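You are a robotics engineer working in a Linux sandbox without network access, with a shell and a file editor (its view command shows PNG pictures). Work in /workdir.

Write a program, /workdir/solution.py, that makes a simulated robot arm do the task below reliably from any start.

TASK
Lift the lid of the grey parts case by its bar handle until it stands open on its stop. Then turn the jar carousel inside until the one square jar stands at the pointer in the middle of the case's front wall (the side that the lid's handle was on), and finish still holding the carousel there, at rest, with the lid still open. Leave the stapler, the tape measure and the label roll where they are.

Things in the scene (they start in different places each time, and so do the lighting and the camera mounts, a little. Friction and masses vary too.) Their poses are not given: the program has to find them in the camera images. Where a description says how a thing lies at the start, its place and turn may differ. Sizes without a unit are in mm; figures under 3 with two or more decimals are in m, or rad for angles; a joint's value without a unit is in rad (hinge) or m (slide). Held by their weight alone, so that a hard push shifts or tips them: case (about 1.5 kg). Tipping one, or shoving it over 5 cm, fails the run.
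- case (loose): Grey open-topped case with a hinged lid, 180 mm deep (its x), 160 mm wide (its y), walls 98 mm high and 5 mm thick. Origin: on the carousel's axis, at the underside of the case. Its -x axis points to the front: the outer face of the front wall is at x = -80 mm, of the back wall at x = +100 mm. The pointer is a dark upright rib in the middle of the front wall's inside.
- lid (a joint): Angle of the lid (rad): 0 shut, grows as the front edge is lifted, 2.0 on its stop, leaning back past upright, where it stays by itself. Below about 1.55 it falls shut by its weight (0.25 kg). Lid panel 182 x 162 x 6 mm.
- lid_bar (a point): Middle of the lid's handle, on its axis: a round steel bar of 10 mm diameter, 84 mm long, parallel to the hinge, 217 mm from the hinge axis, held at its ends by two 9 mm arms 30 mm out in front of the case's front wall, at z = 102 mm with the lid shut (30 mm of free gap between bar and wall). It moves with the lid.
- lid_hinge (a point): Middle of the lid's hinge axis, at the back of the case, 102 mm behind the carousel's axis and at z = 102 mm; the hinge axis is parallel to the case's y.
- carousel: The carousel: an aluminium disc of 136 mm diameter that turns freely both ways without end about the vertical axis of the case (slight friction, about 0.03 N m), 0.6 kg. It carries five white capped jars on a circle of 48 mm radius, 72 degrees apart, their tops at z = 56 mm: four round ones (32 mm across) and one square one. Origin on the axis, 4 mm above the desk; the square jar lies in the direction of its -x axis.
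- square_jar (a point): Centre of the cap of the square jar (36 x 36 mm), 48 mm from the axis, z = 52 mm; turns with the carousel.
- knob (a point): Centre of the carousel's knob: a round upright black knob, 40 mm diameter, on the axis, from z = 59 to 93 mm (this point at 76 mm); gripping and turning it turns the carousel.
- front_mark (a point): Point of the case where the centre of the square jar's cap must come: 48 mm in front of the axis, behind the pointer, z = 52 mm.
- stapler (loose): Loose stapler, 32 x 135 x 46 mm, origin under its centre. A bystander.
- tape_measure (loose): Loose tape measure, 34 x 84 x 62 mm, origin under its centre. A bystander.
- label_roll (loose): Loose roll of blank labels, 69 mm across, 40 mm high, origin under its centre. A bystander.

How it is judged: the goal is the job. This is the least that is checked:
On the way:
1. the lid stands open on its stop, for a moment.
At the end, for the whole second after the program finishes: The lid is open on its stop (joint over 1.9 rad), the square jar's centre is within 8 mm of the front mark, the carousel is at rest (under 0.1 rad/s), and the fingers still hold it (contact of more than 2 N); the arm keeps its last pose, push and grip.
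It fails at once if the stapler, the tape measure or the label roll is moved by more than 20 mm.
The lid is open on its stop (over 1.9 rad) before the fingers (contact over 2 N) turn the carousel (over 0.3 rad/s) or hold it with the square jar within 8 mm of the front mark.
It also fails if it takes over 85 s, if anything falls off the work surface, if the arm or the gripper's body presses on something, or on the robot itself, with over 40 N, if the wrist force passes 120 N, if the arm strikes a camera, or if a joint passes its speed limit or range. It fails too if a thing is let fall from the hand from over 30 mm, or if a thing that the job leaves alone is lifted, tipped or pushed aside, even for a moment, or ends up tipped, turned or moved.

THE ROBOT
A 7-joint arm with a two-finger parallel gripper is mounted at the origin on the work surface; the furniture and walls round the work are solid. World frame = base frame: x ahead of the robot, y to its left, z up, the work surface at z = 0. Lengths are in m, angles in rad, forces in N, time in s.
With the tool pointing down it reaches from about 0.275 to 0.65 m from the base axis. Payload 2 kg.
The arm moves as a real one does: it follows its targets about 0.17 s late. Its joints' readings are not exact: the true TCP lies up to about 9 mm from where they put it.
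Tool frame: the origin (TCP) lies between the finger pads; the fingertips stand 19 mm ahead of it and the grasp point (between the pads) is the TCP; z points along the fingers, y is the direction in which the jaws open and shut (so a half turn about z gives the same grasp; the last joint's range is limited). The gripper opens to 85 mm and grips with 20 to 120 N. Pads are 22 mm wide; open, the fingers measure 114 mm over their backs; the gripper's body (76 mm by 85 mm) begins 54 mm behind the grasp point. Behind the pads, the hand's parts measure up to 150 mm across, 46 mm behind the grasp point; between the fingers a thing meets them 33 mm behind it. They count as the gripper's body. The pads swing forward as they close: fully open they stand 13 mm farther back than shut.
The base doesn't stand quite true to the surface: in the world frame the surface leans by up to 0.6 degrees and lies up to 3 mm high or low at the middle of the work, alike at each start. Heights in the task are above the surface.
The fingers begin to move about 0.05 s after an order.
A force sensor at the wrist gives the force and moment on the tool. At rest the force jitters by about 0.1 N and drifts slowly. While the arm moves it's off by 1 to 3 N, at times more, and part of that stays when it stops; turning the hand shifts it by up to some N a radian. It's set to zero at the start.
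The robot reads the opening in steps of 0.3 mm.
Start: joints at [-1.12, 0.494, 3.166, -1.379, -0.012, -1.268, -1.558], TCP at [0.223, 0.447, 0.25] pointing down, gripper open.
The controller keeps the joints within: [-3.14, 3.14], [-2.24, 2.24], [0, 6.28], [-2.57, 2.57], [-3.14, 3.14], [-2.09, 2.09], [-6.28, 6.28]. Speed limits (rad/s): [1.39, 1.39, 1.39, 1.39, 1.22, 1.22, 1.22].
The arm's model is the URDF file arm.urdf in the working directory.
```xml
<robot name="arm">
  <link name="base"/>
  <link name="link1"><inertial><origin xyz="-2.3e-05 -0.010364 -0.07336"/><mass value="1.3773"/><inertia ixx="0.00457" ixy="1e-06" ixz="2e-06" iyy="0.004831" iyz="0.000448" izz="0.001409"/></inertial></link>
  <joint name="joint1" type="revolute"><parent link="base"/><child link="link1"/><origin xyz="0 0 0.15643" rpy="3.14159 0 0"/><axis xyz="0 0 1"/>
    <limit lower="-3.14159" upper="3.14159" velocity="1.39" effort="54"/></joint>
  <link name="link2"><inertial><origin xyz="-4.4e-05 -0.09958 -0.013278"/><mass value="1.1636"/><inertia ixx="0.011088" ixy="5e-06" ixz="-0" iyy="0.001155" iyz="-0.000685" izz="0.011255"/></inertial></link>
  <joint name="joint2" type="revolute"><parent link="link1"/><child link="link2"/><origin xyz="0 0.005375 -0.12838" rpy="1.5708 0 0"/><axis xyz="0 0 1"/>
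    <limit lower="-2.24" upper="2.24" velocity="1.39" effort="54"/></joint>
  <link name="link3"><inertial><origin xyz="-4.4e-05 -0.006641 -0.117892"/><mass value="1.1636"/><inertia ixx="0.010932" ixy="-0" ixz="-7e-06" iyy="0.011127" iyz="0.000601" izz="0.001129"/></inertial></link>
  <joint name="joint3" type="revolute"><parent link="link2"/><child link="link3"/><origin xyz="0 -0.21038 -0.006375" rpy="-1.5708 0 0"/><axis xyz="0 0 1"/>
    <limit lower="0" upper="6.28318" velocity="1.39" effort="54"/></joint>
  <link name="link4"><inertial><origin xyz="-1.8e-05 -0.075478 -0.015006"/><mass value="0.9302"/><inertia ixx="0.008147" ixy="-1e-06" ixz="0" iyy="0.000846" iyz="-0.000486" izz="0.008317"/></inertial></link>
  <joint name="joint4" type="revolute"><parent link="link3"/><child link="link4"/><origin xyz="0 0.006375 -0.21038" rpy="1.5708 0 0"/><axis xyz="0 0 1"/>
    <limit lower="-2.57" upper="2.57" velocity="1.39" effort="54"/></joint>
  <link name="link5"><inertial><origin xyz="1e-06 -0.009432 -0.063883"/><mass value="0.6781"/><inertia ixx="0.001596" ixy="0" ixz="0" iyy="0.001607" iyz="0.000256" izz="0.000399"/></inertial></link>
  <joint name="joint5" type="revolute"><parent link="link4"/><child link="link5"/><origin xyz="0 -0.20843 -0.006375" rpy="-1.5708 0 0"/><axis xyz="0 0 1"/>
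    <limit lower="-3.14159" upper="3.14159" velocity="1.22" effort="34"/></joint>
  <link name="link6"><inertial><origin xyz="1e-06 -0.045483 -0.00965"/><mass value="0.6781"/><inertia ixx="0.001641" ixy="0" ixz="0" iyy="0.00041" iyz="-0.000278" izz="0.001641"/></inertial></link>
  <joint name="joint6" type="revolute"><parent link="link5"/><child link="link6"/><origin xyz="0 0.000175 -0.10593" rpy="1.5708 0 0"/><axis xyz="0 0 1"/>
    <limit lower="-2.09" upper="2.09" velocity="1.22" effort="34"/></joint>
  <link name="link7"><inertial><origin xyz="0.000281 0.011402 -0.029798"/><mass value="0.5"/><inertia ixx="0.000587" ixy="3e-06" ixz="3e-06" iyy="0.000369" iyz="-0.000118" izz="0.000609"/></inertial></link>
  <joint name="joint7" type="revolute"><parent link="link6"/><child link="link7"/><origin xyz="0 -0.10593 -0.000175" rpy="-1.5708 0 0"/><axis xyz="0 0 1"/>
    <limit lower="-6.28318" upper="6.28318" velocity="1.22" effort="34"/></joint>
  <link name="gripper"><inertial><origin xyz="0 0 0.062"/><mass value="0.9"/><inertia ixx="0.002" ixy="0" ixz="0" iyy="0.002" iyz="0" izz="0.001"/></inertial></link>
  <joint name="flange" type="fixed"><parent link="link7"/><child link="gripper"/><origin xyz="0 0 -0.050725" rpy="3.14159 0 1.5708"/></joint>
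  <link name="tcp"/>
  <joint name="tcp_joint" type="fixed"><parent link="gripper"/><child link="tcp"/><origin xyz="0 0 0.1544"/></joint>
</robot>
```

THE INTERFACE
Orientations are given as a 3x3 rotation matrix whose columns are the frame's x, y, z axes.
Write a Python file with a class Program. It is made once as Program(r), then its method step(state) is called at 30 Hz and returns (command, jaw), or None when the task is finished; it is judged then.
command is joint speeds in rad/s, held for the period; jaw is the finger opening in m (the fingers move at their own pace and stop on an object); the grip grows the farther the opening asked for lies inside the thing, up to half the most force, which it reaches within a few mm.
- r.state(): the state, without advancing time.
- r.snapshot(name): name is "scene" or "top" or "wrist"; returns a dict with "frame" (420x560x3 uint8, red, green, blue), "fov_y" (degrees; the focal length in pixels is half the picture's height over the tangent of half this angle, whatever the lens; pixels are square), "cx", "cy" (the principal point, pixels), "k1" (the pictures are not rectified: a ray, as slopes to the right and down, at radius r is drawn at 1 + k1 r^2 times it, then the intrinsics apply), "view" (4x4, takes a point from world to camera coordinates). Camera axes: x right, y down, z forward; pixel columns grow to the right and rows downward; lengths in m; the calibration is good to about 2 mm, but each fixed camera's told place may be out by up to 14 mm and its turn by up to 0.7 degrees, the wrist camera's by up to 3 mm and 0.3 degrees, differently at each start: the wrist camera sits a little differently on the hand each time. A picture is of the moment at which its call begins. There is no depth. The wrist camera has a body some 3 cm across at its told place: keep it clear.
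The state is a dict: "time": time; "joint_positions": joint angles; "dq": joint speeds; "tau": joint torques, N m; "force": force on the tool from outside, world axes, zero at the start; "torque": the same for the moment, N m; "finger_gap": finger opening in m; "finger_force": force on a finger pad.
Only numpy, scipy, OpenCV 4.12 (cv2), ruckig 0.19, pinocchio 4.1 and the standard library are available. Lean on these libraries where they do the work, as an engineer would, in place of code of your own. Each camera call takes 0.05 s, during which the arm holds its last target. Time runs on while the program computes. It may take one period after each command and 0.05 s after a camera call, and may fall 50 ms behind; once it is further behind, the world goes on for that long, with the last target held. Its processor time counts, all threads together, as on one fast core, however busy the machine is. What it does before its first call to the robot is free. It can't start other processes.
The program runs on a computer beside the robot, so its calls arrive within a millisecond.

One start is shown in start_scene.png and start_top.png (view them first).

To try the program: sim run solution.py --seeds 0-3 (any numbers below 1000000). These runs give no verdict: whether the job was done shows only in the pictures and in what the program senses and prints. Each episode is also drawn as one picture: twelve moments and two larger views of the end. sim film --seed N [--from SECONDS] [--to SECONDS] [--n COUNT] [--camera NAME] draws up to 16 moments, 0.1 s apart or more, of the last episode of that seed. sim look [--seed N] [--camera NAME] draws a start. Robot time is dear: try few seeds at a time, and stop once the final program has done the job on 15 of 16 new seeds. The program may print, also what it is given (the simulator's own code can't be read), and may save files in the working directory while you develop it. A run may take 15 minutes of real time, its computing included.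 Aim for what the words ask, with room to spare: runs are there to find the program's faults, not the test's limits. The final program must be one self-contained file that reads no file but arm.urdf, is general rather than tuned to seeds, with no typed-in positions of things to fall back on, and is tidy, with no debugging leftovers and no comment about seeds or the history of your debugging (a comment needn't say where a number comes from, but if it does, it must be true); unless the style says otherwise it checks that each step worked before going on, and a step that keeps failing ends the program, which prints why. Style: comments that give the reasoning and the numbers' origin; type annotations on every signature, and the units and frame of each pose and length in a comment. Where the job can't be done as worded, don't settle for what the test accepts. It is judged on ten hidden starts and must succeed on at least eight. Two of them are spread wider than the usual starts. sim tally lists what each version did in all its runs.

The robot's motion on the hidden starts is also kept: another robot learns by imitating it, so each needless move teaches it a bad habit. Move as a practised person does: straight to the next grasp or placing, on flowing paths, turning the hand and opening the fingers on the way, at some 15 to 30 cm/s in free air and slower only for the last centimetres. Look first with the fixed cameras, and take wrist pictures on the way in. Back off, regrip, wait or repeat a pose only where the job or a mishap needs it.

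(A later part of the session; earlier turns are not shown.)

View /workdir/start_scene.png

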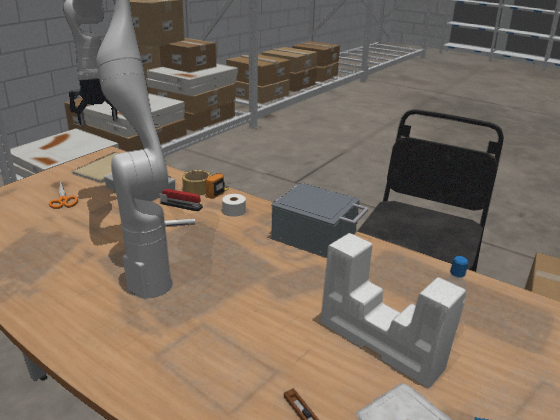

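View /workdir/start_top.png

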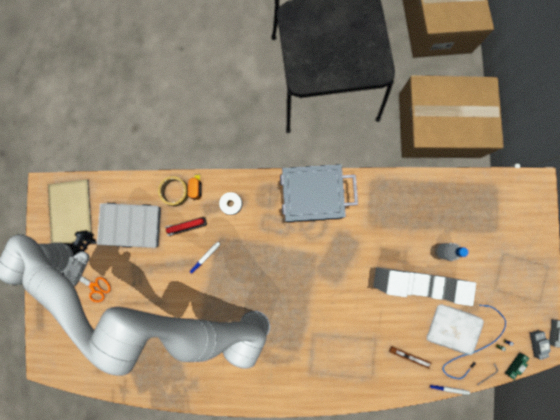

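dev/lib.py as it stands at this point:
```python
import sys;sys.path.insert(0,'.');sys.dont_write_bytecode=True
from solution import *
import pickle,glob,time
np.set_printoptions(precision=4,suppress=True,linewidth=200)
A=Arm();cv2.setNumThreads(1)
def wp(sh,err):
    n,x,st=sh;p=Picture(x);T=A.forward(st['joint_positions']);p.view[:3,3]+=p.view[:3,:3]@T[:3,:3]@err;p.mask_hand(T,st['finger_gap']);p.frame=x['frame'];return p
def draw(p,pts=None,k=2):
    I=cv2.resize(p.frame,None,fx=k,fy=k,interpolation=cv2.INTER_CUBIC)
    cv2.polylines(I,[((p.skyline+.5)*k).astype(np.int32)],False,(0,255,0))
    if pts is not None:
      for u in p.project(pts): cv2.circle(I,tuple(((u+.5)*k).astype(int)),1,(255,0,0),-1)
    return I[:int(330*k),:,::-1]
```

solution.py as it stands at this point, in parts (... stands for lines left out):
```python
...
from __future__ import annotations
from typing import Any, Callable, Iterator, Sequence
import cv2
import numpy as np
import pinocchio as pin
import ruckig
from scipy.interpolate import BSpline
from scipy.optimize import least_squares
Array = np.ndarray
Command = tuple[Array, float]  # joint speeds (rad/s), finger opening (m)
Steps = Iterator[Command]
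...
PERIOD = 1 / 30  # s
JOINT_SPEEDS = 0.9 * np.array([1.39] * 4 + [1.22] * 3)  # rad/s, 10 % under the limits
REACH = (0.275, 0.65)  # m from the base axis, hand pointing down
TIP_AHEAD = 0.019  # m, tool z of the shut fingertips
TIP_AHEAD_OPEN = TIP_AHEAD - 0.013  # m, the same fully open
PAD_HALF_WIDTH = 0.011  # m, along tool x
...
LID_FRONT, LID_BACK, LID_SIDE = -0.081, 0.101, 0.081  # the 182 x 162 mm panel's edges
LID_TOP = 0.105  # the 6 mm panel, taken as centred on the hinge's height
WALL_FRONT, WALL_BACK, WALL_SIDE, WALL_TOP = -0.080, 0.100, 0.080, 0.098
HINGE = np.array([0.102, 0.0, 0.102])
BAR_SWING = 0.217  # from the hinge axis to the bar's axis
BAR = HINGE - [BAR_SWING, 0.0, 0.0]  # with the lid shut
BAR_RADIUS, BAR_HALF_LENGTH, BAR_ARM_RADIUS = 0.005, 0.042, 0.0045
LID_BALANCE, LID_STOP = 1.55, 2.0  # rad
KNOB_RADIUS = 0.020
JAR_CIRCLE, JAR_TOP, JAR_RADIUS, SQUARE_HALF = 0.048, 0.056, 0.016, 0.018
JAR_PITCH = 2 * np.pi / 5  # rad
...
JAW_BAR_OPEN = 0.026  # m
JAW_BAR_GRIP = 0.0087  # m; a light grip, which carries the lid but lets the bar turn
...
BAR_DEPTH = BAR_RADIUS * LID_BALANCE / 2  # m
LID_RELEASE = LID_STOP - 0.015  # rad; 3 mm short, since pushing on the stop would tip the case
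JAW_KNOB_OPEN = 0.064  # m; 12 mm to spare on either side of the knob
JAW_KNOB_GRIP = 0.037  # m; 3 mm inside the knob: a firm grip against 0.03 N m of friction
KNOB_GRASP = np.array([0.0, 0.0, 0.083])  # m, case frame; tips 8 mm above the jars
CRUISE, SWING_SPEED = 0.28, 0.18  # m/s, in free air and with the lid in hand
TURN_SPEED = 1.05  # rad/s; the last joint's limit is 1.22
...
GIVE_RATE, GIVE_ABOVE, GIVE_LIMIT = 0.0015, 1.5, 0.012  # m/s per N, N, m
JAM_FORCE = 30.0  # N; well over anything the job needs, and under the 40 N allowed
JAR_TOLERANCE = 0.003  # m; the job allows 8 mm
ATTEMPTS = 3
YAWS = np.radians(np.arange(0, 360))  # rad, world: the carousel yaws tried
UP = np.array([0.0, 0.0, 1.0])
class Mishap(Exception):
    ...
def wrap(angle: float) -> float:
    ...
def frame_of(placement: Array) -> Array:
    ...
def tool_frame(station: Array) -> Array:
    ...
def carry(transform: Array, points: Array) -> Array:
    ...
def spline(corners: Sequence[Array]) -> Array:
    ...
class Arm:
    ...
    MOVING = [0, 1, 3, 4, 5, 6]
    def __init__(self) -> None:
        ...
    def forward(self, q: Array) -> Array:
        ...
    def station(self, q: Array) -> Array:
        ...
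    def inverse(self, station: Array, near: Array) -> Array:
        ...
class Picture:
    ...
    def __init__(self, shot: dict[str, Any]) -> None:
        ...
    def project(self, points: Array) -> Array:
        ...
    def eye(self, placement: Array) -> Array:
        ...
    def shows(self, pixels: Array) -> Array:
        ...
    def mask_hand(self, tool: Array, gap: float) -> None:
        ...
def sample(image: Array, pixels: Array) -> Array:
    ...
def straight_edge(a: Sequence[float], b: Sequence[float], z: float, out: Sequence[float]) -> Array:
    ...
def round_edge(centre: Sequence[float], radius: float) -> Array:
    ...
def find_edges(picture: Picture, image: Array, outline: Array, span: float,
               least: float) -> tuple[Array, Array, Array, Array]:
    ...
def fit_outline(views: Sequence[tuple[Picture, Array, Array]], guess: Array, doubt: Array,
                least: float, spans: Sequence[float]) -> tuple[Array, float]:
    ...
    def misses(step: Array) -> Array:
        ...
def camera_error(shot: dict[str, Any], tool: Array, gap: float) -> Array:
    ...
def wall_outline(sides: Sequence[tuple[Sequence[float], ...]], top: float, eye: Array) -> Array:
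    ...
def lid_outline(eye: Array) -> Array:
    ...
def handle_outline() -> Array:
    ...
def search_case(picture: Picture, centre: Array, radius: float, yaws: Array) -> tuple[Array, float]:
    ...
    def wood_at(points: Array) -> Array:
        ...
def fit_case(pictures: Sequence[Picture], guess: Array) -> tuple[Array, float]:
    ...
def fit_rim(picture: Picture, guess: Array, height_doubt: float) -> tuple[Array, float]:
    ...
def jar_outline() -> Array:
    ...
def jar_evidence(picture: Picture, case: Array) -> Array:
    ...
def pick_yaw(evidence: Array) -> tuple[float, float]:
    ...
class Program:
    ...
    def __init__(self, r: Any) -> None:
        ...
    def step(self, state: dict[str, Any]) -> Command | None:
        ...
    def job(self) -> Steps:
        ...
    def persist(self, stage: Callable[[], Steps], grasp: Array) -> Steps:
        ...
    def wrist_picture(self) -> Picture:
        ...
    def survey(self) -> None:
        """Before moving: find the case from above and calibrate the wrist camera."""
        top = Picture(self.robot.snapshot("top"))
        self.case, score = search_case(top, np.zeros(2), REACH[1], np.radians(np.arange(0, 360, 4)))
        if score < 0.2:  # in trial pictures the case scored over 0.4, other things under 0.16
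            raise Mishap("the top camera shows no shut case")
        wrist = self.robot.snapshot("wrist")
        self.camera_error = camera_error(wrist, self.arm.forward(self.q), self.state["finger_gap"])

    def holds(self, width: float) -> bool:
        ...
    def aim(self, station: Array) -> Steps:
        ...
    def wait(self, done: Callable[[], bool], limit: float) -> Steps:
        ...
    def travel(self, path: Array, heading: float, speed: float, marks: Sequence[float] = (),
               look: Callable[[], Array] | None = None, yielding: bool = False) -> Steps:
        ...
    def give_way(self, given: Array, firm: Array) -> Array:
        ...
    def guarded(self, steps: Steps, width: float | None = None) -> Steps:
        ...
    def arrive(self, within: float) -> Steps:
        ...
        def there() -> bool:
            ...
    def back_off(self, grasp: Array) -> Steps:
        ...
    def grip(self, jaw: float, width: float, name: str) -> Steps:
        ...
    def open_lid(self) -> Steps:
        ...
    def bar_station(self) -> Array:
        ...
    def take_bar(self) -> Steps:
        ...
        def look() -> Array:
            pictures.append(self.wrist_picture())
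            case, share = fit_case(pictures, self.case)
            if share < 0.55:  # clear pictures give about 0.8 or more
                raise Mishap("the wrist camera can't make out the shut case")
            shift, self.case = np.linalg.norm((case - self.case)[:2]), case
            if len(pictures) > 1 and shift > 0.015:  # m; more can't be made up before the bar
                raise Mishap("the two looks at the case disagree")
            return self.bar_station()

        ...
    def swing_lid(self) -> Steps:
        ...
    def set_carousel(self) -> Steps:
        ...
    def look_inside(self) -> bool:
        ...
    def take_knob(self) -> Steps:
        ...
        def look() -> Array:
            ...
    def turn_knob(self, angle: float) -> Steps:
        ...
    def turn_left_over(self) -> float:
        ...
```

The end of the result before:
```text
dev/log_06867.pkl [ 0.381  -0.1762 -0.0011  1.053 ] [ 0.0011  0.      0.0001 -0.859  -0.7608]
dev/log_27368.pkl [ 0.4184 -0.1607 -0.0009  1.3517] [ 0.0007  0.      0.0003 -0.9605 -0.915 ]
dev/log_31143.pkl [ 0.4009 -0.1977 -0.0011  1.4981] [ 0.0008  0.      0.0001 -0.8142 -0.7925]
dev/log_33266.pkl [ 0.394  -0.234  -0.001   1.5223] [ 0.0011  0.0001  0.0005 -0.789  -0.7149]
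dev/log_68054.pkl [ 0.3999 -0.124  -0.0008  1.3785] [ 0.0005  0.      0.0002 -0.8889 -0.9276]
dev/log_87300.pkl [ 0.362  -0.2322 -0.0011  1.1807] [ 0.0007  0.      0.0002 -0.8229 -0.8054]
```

```bash
cd /workdir; sed -i 's/if share < 0.55:  # clear pictures give about 0.8 or more/if share < 0.45:  # true fits give about 0.7 or more, false ones about 0.25/' solution.py; grep -n "share <" solution.py
cat > dev/sheet.py <<'E'
import cv2,sys,numpy as np
I=[]
for f in sys.argv[1:]:
    i=cv2.imread(f);I.append(cv2.resize(np.hstack([i[675:],cv2.resize(i[450:600,1000:1130],(390,450))]),None,fx=.6,fy=.6,interpolation=cv2.INTER_AREA))
cv2.imwrite('dev/m.png',np.vstack([np.hstack(I[i:i+2]) for i in range(0,len(I),2)]))
E
sim run solution.py --seeds 100-105 | tee dev/out.txt; python dev/sheet.py $(grep -o '/workdir/pics.*png' dev/out.txt)
```

View /workdir/dev/m.png

```text
272:    if share < 0.8 or np.abs(error).max() > 0.006:
600:            if share < 0.45:  # true fits give about 0.7 or more, false ones about 0.25
660:        if share < 0.45 or evidence.max() < 0.35:
seed 100: ran (13.63 s, 0.07 s of it while the program computed)
  peaks (forces smoothed over 0.04 s; joint_speed as a share of its limit): {'wrist_N': 8.84, 'joint_speed': 0.86}
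  printed:
    The lid is open and the square jar is held 1.2 mm from the mark.
seed 101: ran (15.21 s, 0.07 s of it while the program computed)
  peaks (forces smoothed over 0.04 s; joint_speed as a share of its limit): {'wrist_N': 5.68, 'joint_speed': 0.86}
  printed:
    The lid is open and the square jar is held 0.8 mm from the mark.
seed 102: ran (14.8 s, 0.07 s of it while the program computed)
  peaks (forces smoothed over 0.04 s; joint_speed as a share of its limit): {'wrist_N': 7.26, 'joint_speed': 0.86}
  printed:
    The lid is open and the square jar is held 0.7 mm from the mark.
seed 103: ran (14.38 s, 0.08 s of it while the program computed)
  peaks (forces smoothed over 0.04 s; joint_speed as a share of its limit): {'wrist_N': 6.68, 'joint_speed': 0.86}
  printed:
    The lid is open and the square jar is held 0.2 mm from the mark.
seed 104: ran (14.9 s)
  peaks (forces smoothed over 0.04 s; joint_speed as a share of its limit): {'wrist_N': 7.54, 'joint_speed': 0.86}
  printed:
    The lid is open and the square jar is held 1.6 mm from the mark.
seed 105: ran (15.22 s, 0.05 s of it while the program computed)
  peaks (forces smoothed over 0.04 s; joint_speed as a share of its limit): {'wrist_N': 7.04, 'joint_speed': 0.86}
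  printed:
    The lid is open and the square jar is held 0.4 mm from the mark.
seed 100 drawn, picture: /workdir/pics/film_16_100.png
seed 101 drawn, picture: /workdir/pics/film_16_101.png
seed 102 drawn, picture: /workdir/pics/film_16_102.png
seed 103 drawn, picture: /workdir/pics/film_16_103.png
seed 104 drawn, picture: /workdir/pics/film_16_104.png
seed 105 drawn, picture: /workdir/pics/film_16_105.png
6 run
```

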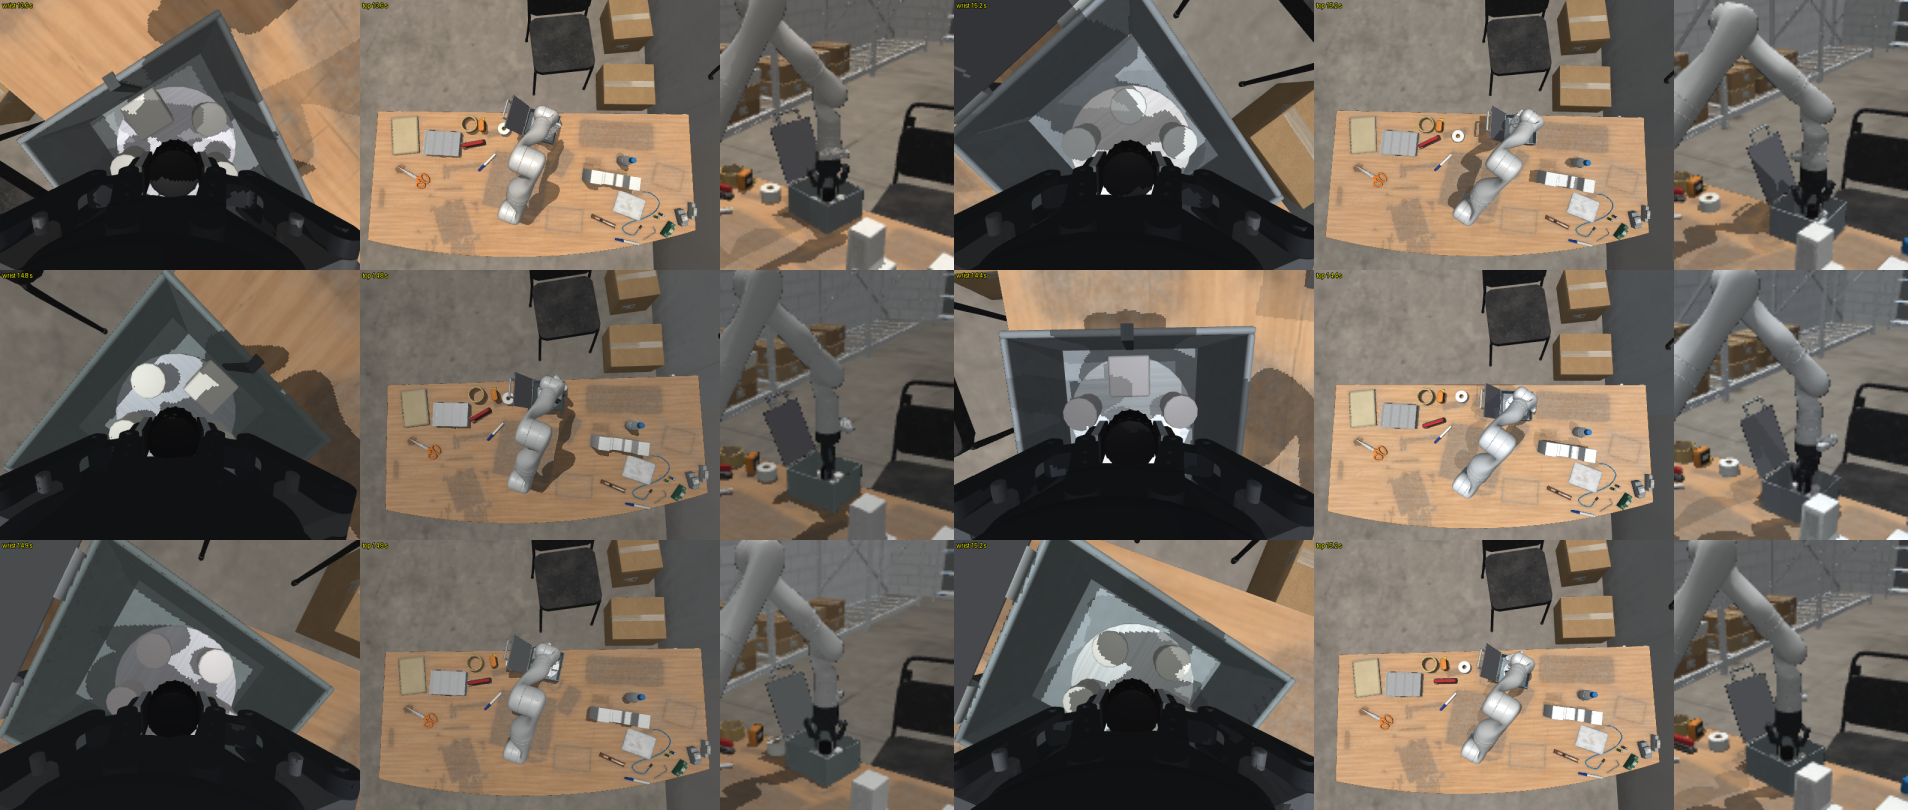

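```bash
cd /workdir; wc -l solution.py; grep -nE '^\s*(def|class) ' solution.py | awk '{print $2,$3}' | sort | uniq -d; sim run solution.py --seeds 106-115 | tee dev/out.txt | grep -v drawn; python dev/sheet.py $(grep -o '/workdir/pics.*png' dev/out.txt)
```

View /workdir/dev/m.png

```text
725 solution.py
def __init__(self,
def look()
seed 106: ran (13.98 s, 0.08 s of it while the program computed)
  peaks (forces smoothed over 0.04 s; joint_speed as a share of its limit): {'wrist_N': 4.94, 'joint_speed': 0.86}
  printed:
    The lid is open and the square jar is held 0.5 mm from the mark.
seed 107: ran (15.77 s, 0.07 s of it while the program computed)
  peaks (forces smoothed over 0.04 s; joint_speed as a share of its limit): {'wrist_N': 6.04, 'joint_speed': 0.86}
  printed:
    The lid is open and the square jar is held 2.2 mm from the mark.
seed 108: ran (14.67 s, 0.07 s of it while the program computed)
  peaks (forces smoothed over 0.04 s; joint_speed as a share of its limit): {'wrist_N': 6.95, 'joint_speed': 0.86}
  printed:
    The lid is open and the square jar is held 0.8 mm from the mark.
seed 109: ran (15.58 s, 0.08 s of it while the program computed)
  peaks (forces smoothed over 0.04 s; joint_speed as a share of its limit): {'wrist_N': 6.58, 'joint_speed': 0.86}
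  printed:
    The lid is open and the square jar is held 1.1 mm from the mark.
seed 110: ran (14.49 s, 0.06 s of it while the program computed)
  peaks (forces smoothed over 0.04 s; joint_speed as a share of its limit): {'wrist_N': 6.38, 'joint_speed': 0.86}
  printed:
    The lid is open and the square jar is held 0.6 mm from the mark.
seed 111: ran (14.72 s, 0.05 s of it while the program computed)
  peaks (forces smoothed over 0.04 s; joint_speed as a share of its limit): {'wrist_N': 6.48, 'joint_speed': 0.86}
  printed:
    The lid is open and the square jar is held 0.3 mm from the mark.
seed 112: ran (13.61 s, 0.07 s of it while the program computed)
  peaks (forces smoothed over 0.04 s; joint_speed as a share of its limit): {'wrist_N': 8.39, 'joint_speed': 0.86}
  printed:
    The lid is open and the square jar is held 0.4 mm from the mark.
seed 113: ran (15.83 s, 0.07 s of it while the program computed)
  peaks (forces smoothed over 0.04 s; joint_speed as a share of its limit): {'wrist_N': 6.81, 'joint_speed': 0.86}
  printed:
    The lid is open and the square jar is held 0.3 mm from the mark.
seed 114: ran (15.7 s)
  peaks (forces smoothed over 0.04 s; joint_speed as a share of its limit): {'wrist_N': 5.72, 'joint_speed': 0.86}
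  printed:
    The lid is open and the square jar is held 0.9 mm from the mark.
seed 115: ran (13.75 s, 0.05 s of it while the program computed)
  peaks (forces smoothed over 0.04 s; joint_speed as a share of its limit): {'wrist_N': 6.14, 'joint_speed': 0.86}
  printed:
    The lid is open and the square jar is held 0.6 mm from the mark.
10 run
```

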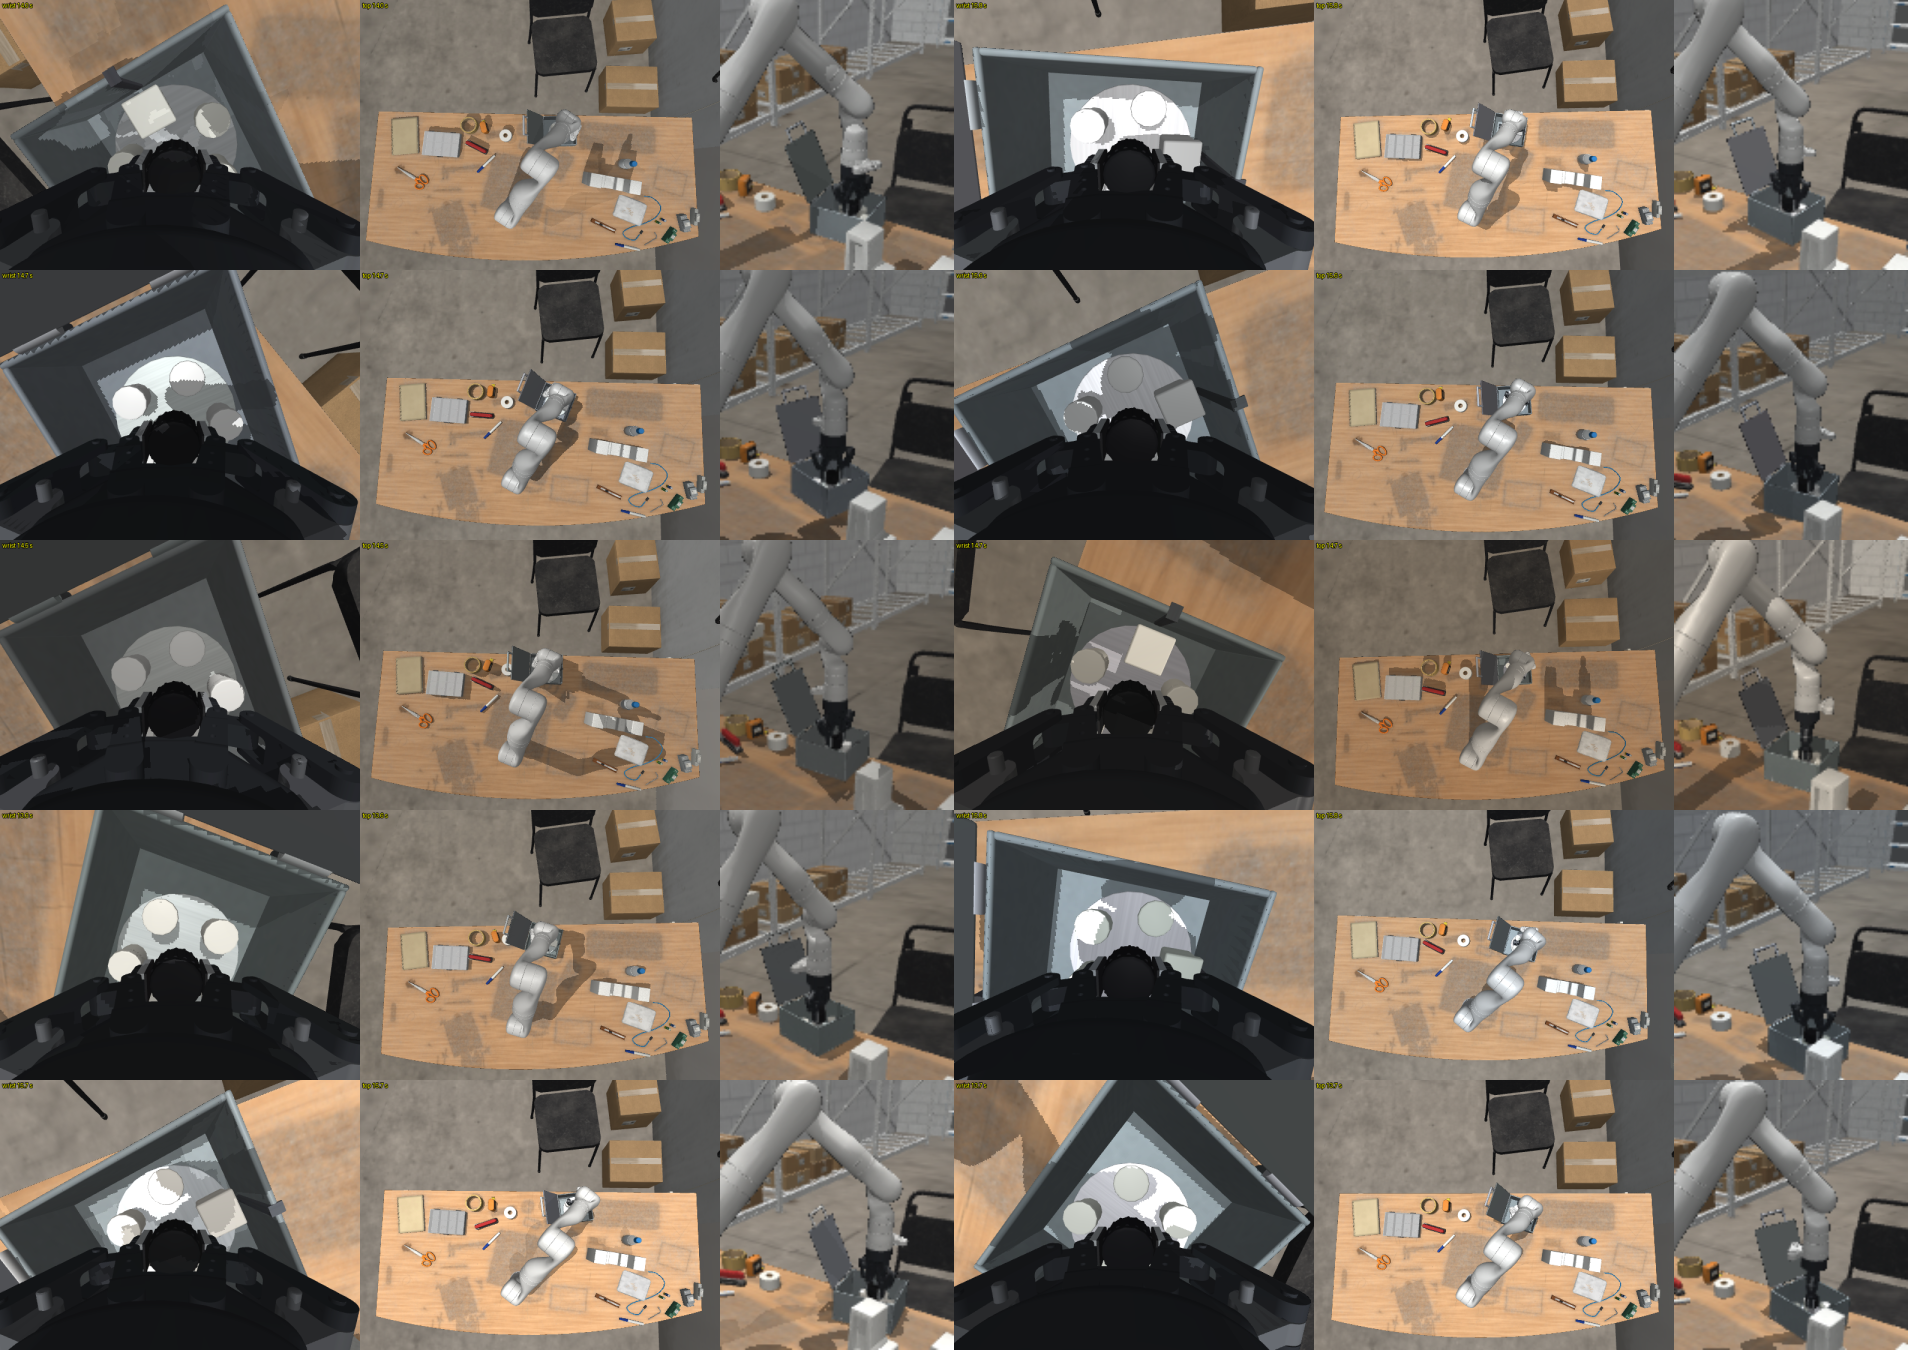

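```bash
cd /workdir; for s in 101 104 105 108 110 112 115; do echo $s $(sim film --seed $s --from 9.2 --to 9.3 --n 1 --camera wrist | grep -o '/workdir.*png') $(ls pics/film_*_$s.png); done > dev/h.txt
for s in $(seq 200 229); do sim look --seed $s --camera top; done | grep -o '/workdir.*png' > dev/l.txt
cat > dev/t.py <<'E'
from lib import *
I=[]
for l in open('dev/h.txt'):
    s,a,b=l.split();a=cv2.imread(a);a=a[:,:a.shape[0]*4//3];I.append(np.hstack([cv2.resize(a,(480,360)),cv2.resize(cv2.imread(b)[675:,:600],(480,360))])[:290])
I.append(I[0]*0);cv2.imwrite('dev/m.png',np.vstack([np.hstack(I[i:i+2]) for i in range(0,8,2)]))
s=dict(pickle.load(open('dev/log_68054.pkl','rb'))['shots'][0][1]);R=[]
for f in open('dev/l.txt').read().split():
    s['frame']=cv2.imread(f)[:,:,::-1];c,k=search_case(Picture(s),np.zeros(2),.65,np.radians(np.arange(0,360,4)));R.append([*c,k])
print(len(R),np.min(R,0),np.max(R,0),np.sort(np.array(R)[:,4])[:5])
E
python dev/t.py; sim tally | tail -22; sed -n 1,75p solution.py
```

View /workdir/dev/m.png

```text
30 [ 0.345  -0.333   0.      0.9774  0.321 ] [ 0.423  -0.138   0.      1.7453  0.7663] [0.321  0.4202 0.4351 0.4596 0.4635]
version 1, dev/probe.py: 1 runs, on seeds 7; peak wrist force 0 N, highest fall 0 mm, largest shift of a thing to be left alone 1 mm
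version 2, dev/probe2.py: 2 runs, on seeds 2-3; peak wrist force 1 N, highest fall 0 mm, largest shift of a thing to be left alone 0 mm
version 3, dev/logged.py: 1 runs, on seeds 3; peak wrist force 13 N, highest fall 0 mm, largest shift of a thing to be left alone 0 mm
version 4, dev/logged.py: 1 runs, on seeds 3; peak wrist force 7 N, highest fall 0 mm, largest shift of a thing to be left alone 0 mm
version 5, dev/logged.py: 4 runs, on seeds 4-7; peak wrist force 8 N, highest fall 0 mm, largest shift of a thing to be left alone 0 mm
version 6, dev/fault.py: 1 runs, on seeds 8; peak wrist force 8 N, highest fall 0 mm, largest shift of a thing to be left alone 0 mm
version 7, solution.py as it stands: 16 runs, on seeds 100-115; peak wrist force 9 N, highest fall 0 mm, largest shift of a thing to be left alone 0 mm
"""Open the parts case by its bar handle, then turn the square jar to the pointer.

The top camera finds the case. Wrist pictures taken on the way in correct each reach;
as they measure from the hand itself, the joints' reading errors largely drop out.
The hand points down throughout: the round bar turns between lightly closed pads as
the lid swings, and the carousel is turned in one grasp by the last joint.

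Units are m, rad, s and N unless a comment says px (pixels). Frames:
  world  the robot's base: x ahead, y left, z up.
  case   on the carousel's axis at the case's underside: -x to the front, z up.
  tool   at the TCP: z along the fingers, y along the jaws' travel.
A "station" is a pose of the downward hand: (x, y, z, heading) in the world, the
heading being the direction of the tool's x axis.
A "placement" is a pose of an upright thing: (x, y, z, yaw) in the world. The desk's
lean (0.6 degrees at most: 2 mm over the lid) is left out.
"""
from __future__ import annotations

from typing import Any, Callable, Iterator, Sequence

import cv2
import numpy as np
import pinocchio as pin
import ruckig
from scipy.interpolate import BSpline
from scipy.optimize import least_squares

Array = np.ndarray
Command = tuple[Array, float]  # joint speeds (rad/s), finger opening (m)
Steps = Iterator[Command]

# ---- The robot, from its description -------------------------------------------------
PERIOD = 1 / 30  # s
JOINT_SPEEDS = 0.9 * np.array([1.39] * 4 + [1.22] * 3)  # rad/s, 10 % under the limits
REACH = (0.275, 0.65)  # m from the base axis, hand pointing down
TIP_AHEAD = 0.019  # m, tool z of the shut fingertips
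TIP_AHEAD_OPEN = TIP_AHEAD - 0.013  # m, the same fully open
PAD_HALF_WIDTH = 0.011  # m, along tool x

# ---- The case, from its description (m, case frame) ----------------------------------
LID_FRONT, LID_BACK, LID_SIDE = -0.081, 0.101, 0.081  # the 182 x 162 mm panel's edges
LID_TOP = 0.105  # the 6 mm panel, taken as centred on the hinge's height
WALL_FRONT, WALL_BACK, WALL_SIDE, WALL_TOP = -0.080, 0.100, 0.080, 0.098
HINGE = np.array([0.102, 0.0, 0.102])
BAR_SWING = 0.217  # from the hinge axis to the bar's axis
BAR = HINGE - [BAR_SWING, 0.0, 0.0]  # with the lid shut
BAR_RADIUS, BAR_HALF_LENGTH, BAR_ARM_RADIUS = 0.005, 0.042, 0.0045
LID_BALANCE, LID_STOP = 1.55, 2.0  # rad
KNOB_RADIUS = 0.020
JAR_CIRCLE, JAR_TOP, JAR_RADIUS, SQUARE_HALF = 0.048, 0.056, 0.016, 0.018
JAR_PITCH = 2 * np.pi / 5  # rad

# ---- Choices --------------------------------------------------------------------------
# A 14.5 mm thick finger in the 30 mm gap behind the bar then has 8 mm on either side.
JAW_BAR_OPEN = 0.026  # m
JAW_BAR_GRIP = 0.0087  # m; a light grip, which carries the lid but lets the bar turn
# The turning bar rolls toward the fingertips, by its radius per radian, until the lid is
# upright (8 mm in all). Taking it half that deep keeps it about the pads' middle.
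BAR_DEPTH = BAR_RADIUS * LID_BALANCE / 2  # m
LID_RELEASE = LID_STOP - 0.015  # rad; 3 mm short, since pushing on the stop would tip the case
JAW_KNOB_OPEN = 0.064  # m; 12 mm to spare on either side of the knob
JAW_KNOB_GRIP = 0.037  # m; 3 mm inside the knob: a firm grip against 0.03 N m of friction
KNOB_GRASP = np.array([0.0, 0.0, 0.083])  # m, case frame; tips 8 mm above the jars
CRUISE, SWING_SPEED = 0.28, 0.18  # m/s, in free air and with the lid in hand
TURN_SPEED = 1.05  # rad/s; the last joint's limit is 1.22
# The arm is about 3 N/mm stiff (measured), so this rate sheds a force in about 0.2 s, a
# little slower than the arm's 0.17 s lag. Forces like the sensor's own error are ignored.
GIVE_RATE, GIVE_ABOVE, GIVE_LIMIT = 0.0015, 1.5, 0.012  # m/s per N, N, m
JAM_FORCE = 30.0  # N; well over anything the job needs, and under the 40 N allowed
JAR_TOLERANCE = 0.003  # m; the job allows 8 mm
ATTEMPTS = 3
YAWS = np.radians(np.arange(0, 360))  # rad, world: the carousel yaws tried
UP = np.array([0.0, 0.0, 1.0])
```

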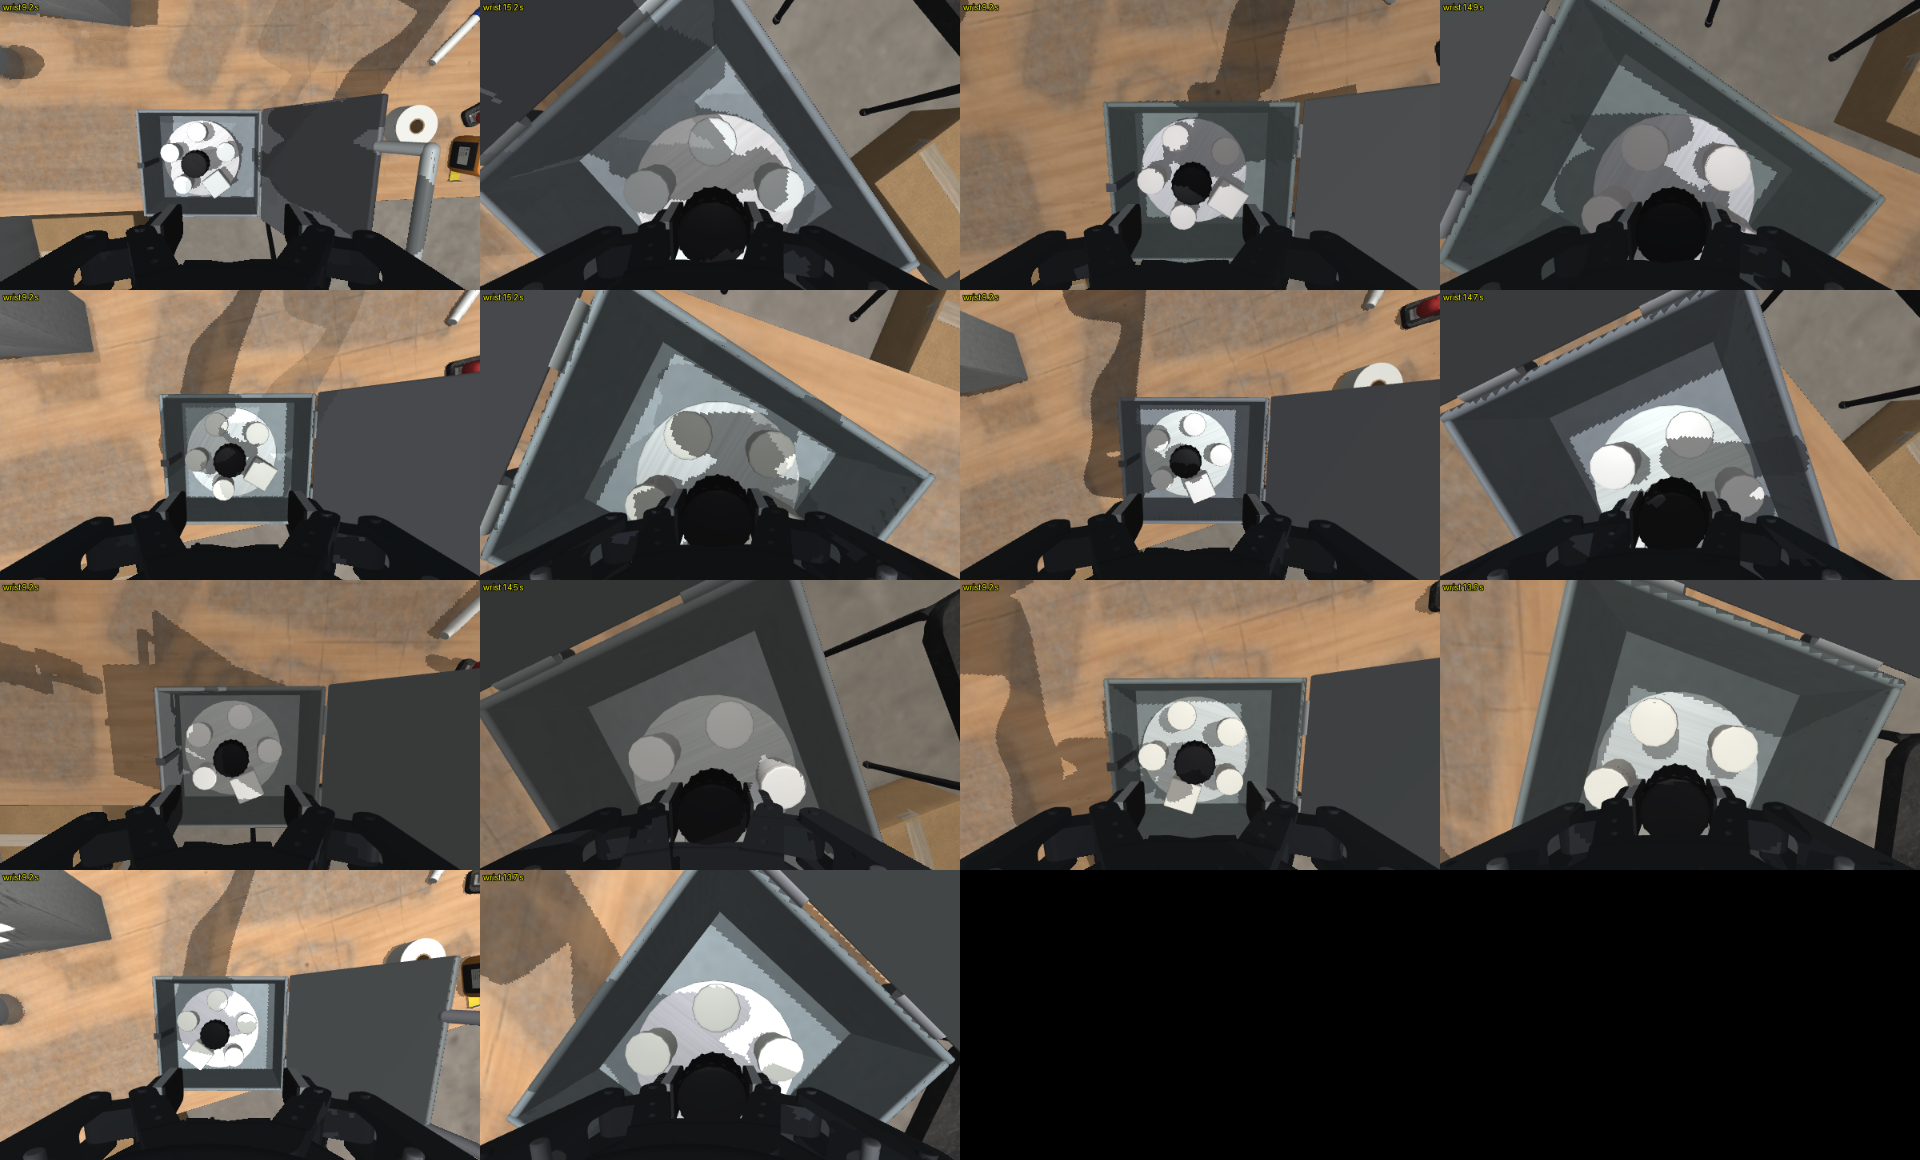

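```bash
cd /workdir; cat > dev/t.py <<'E'
from lib import *
s=dict(pickle.load(open('dev/log_68054.pkl','rb'))['shots'][0][1]);R=[];Y=np.radians(np.arange(0,360,4))
for f in open('dev/l.txt').read().split():
    s['frame']=cv2.imread(f)[:,:,::-1].copy();p=Picture(s);p.frame=s['frame'];c,k=search_case(p,np.zeros(2),.65,Y)
    o=max(search_case(p,np.array([.2,.4]),.4,Y)[1],search_case(p,np.array([-.1,-.3]),.35,Y)[1]);R.append((k,o,c,p))
R.sort(key=lambda r:r[0]);print('worst other',max(r[1] for r in R));I=[]
for k,o,c,p in R[:4]:
    print(k,o,c,sample(p.warmth,p.project(c[:3]+.1*UP)[None,None]));I.append(draw(p,carry(frame_of(c),np.vstack([lid_outline(UP),handle_outline()])[::2,0]),5)[650:1250,1250:2150])
cv2.imwrite('dev/m.png',np.vstack([np.hstack(I[:2]),np.hstack(I[2:])]))
E
python dev/t.py
```

View /workdir/dev/m.png

```text
worst other 0.12466052221469681
0.3209811241647209 0.08682915267996805 [ 0.405  -0.261   0.      1.5359] [[0.0224]]
0.42019134213338916 0.08991564251644046 [ 0.405  -0.195   0.      1.4661] [[-0.0099]]
0.43514171985043504 0.0870104124988842 [ 0.408  -0.141   0.      1.4661] [[-0.0045]]
0.45960946385607215 0.11663891668334703 [ 0.381  -0.333   0.      1.2566] [[-0.0289]]
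```

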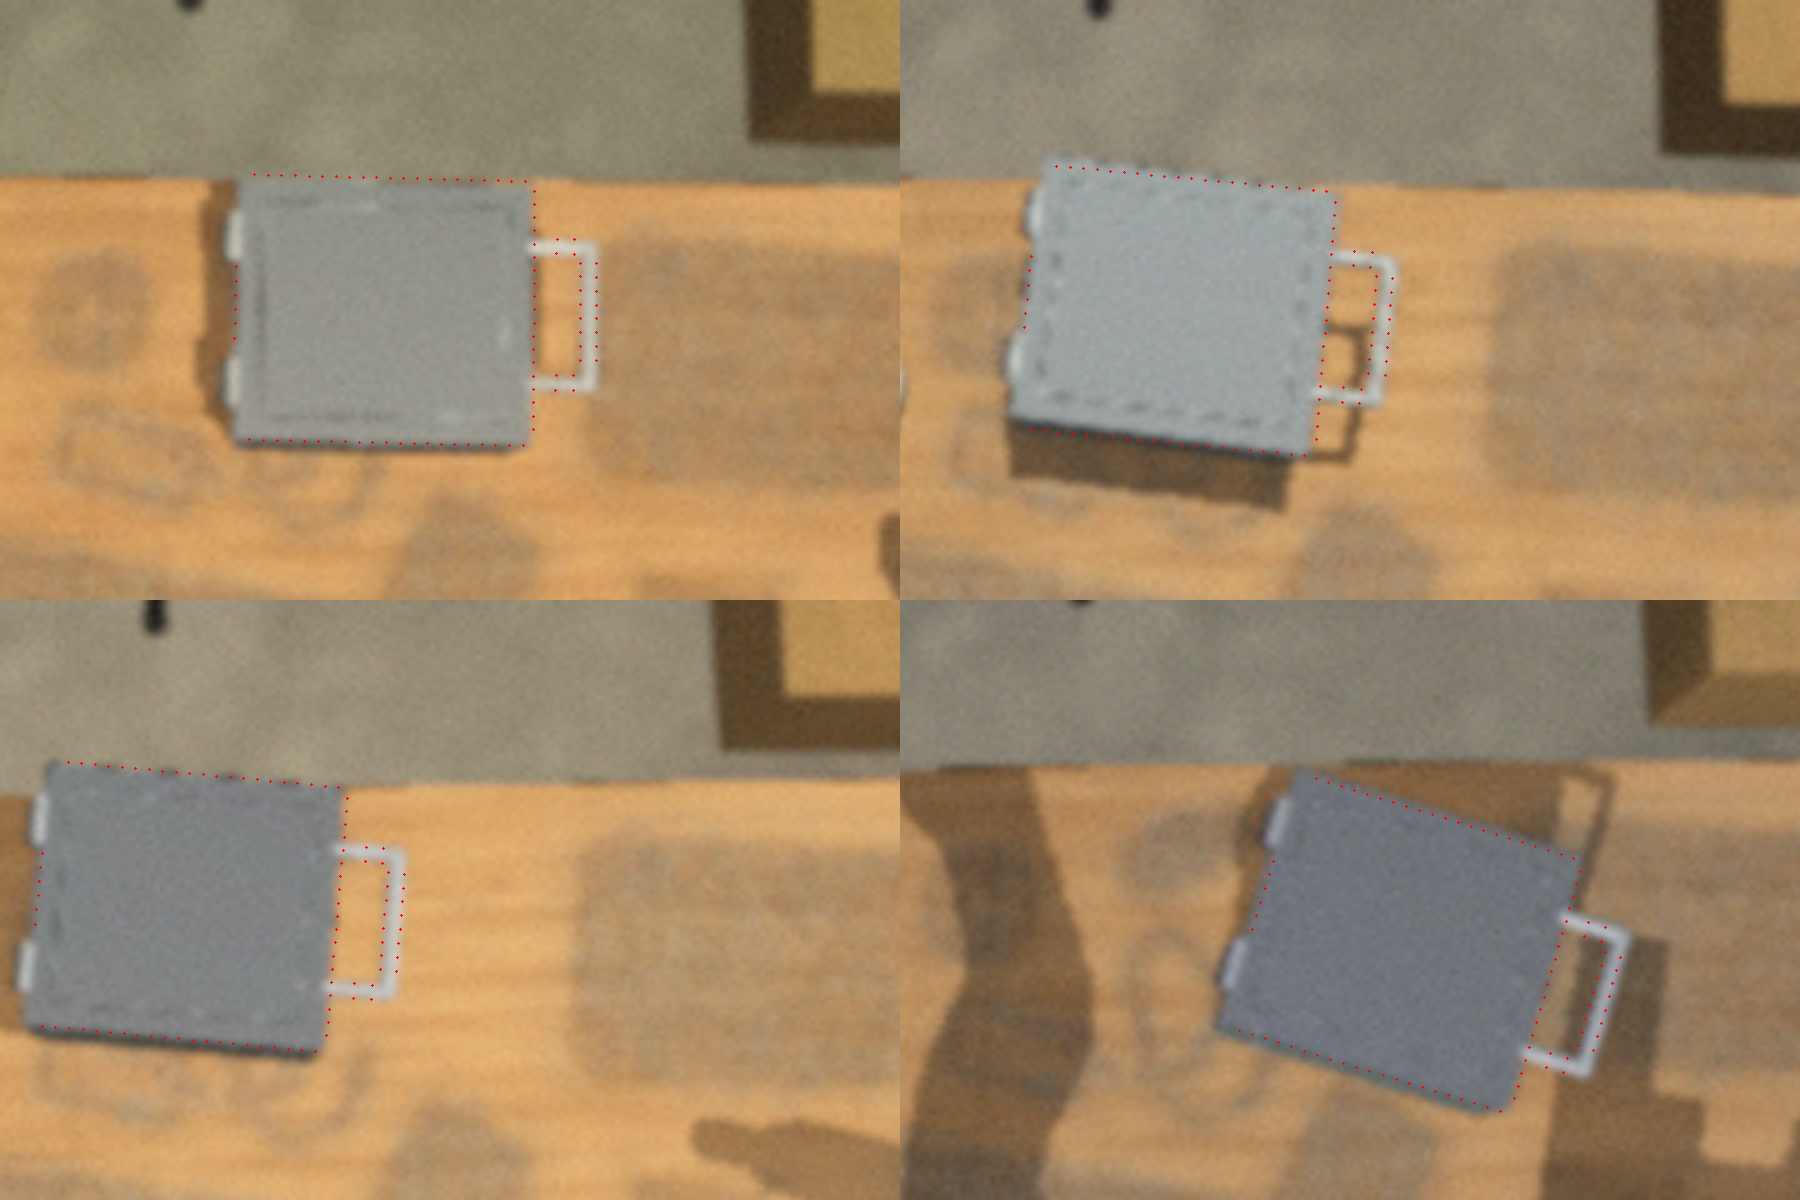

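```bash
cd /workdir; cp solution.py dev/tested.py; sed -i 's/the case scored over 0.4,/the case scored over 0.3,/' solution.py; python -B -c "
import ast,solution
print('same code as tested:',ast.dump(ast.parse(open('solution.py').read()))==ast.dump(ast.parse(open('dev/tested.py').read())))"; diff dev/tested.py solution.py; grep -niE 'seed|pickle|open\(' solution.py
```

```text
same code as tested: True
476c476
<         if score < 0.2:  # in trial pictures the case scored over 0.4, other things under 0.16
---
>         if score < 0.2:  # in trial pictures the case scored over 0.3, other things under 0.16
```

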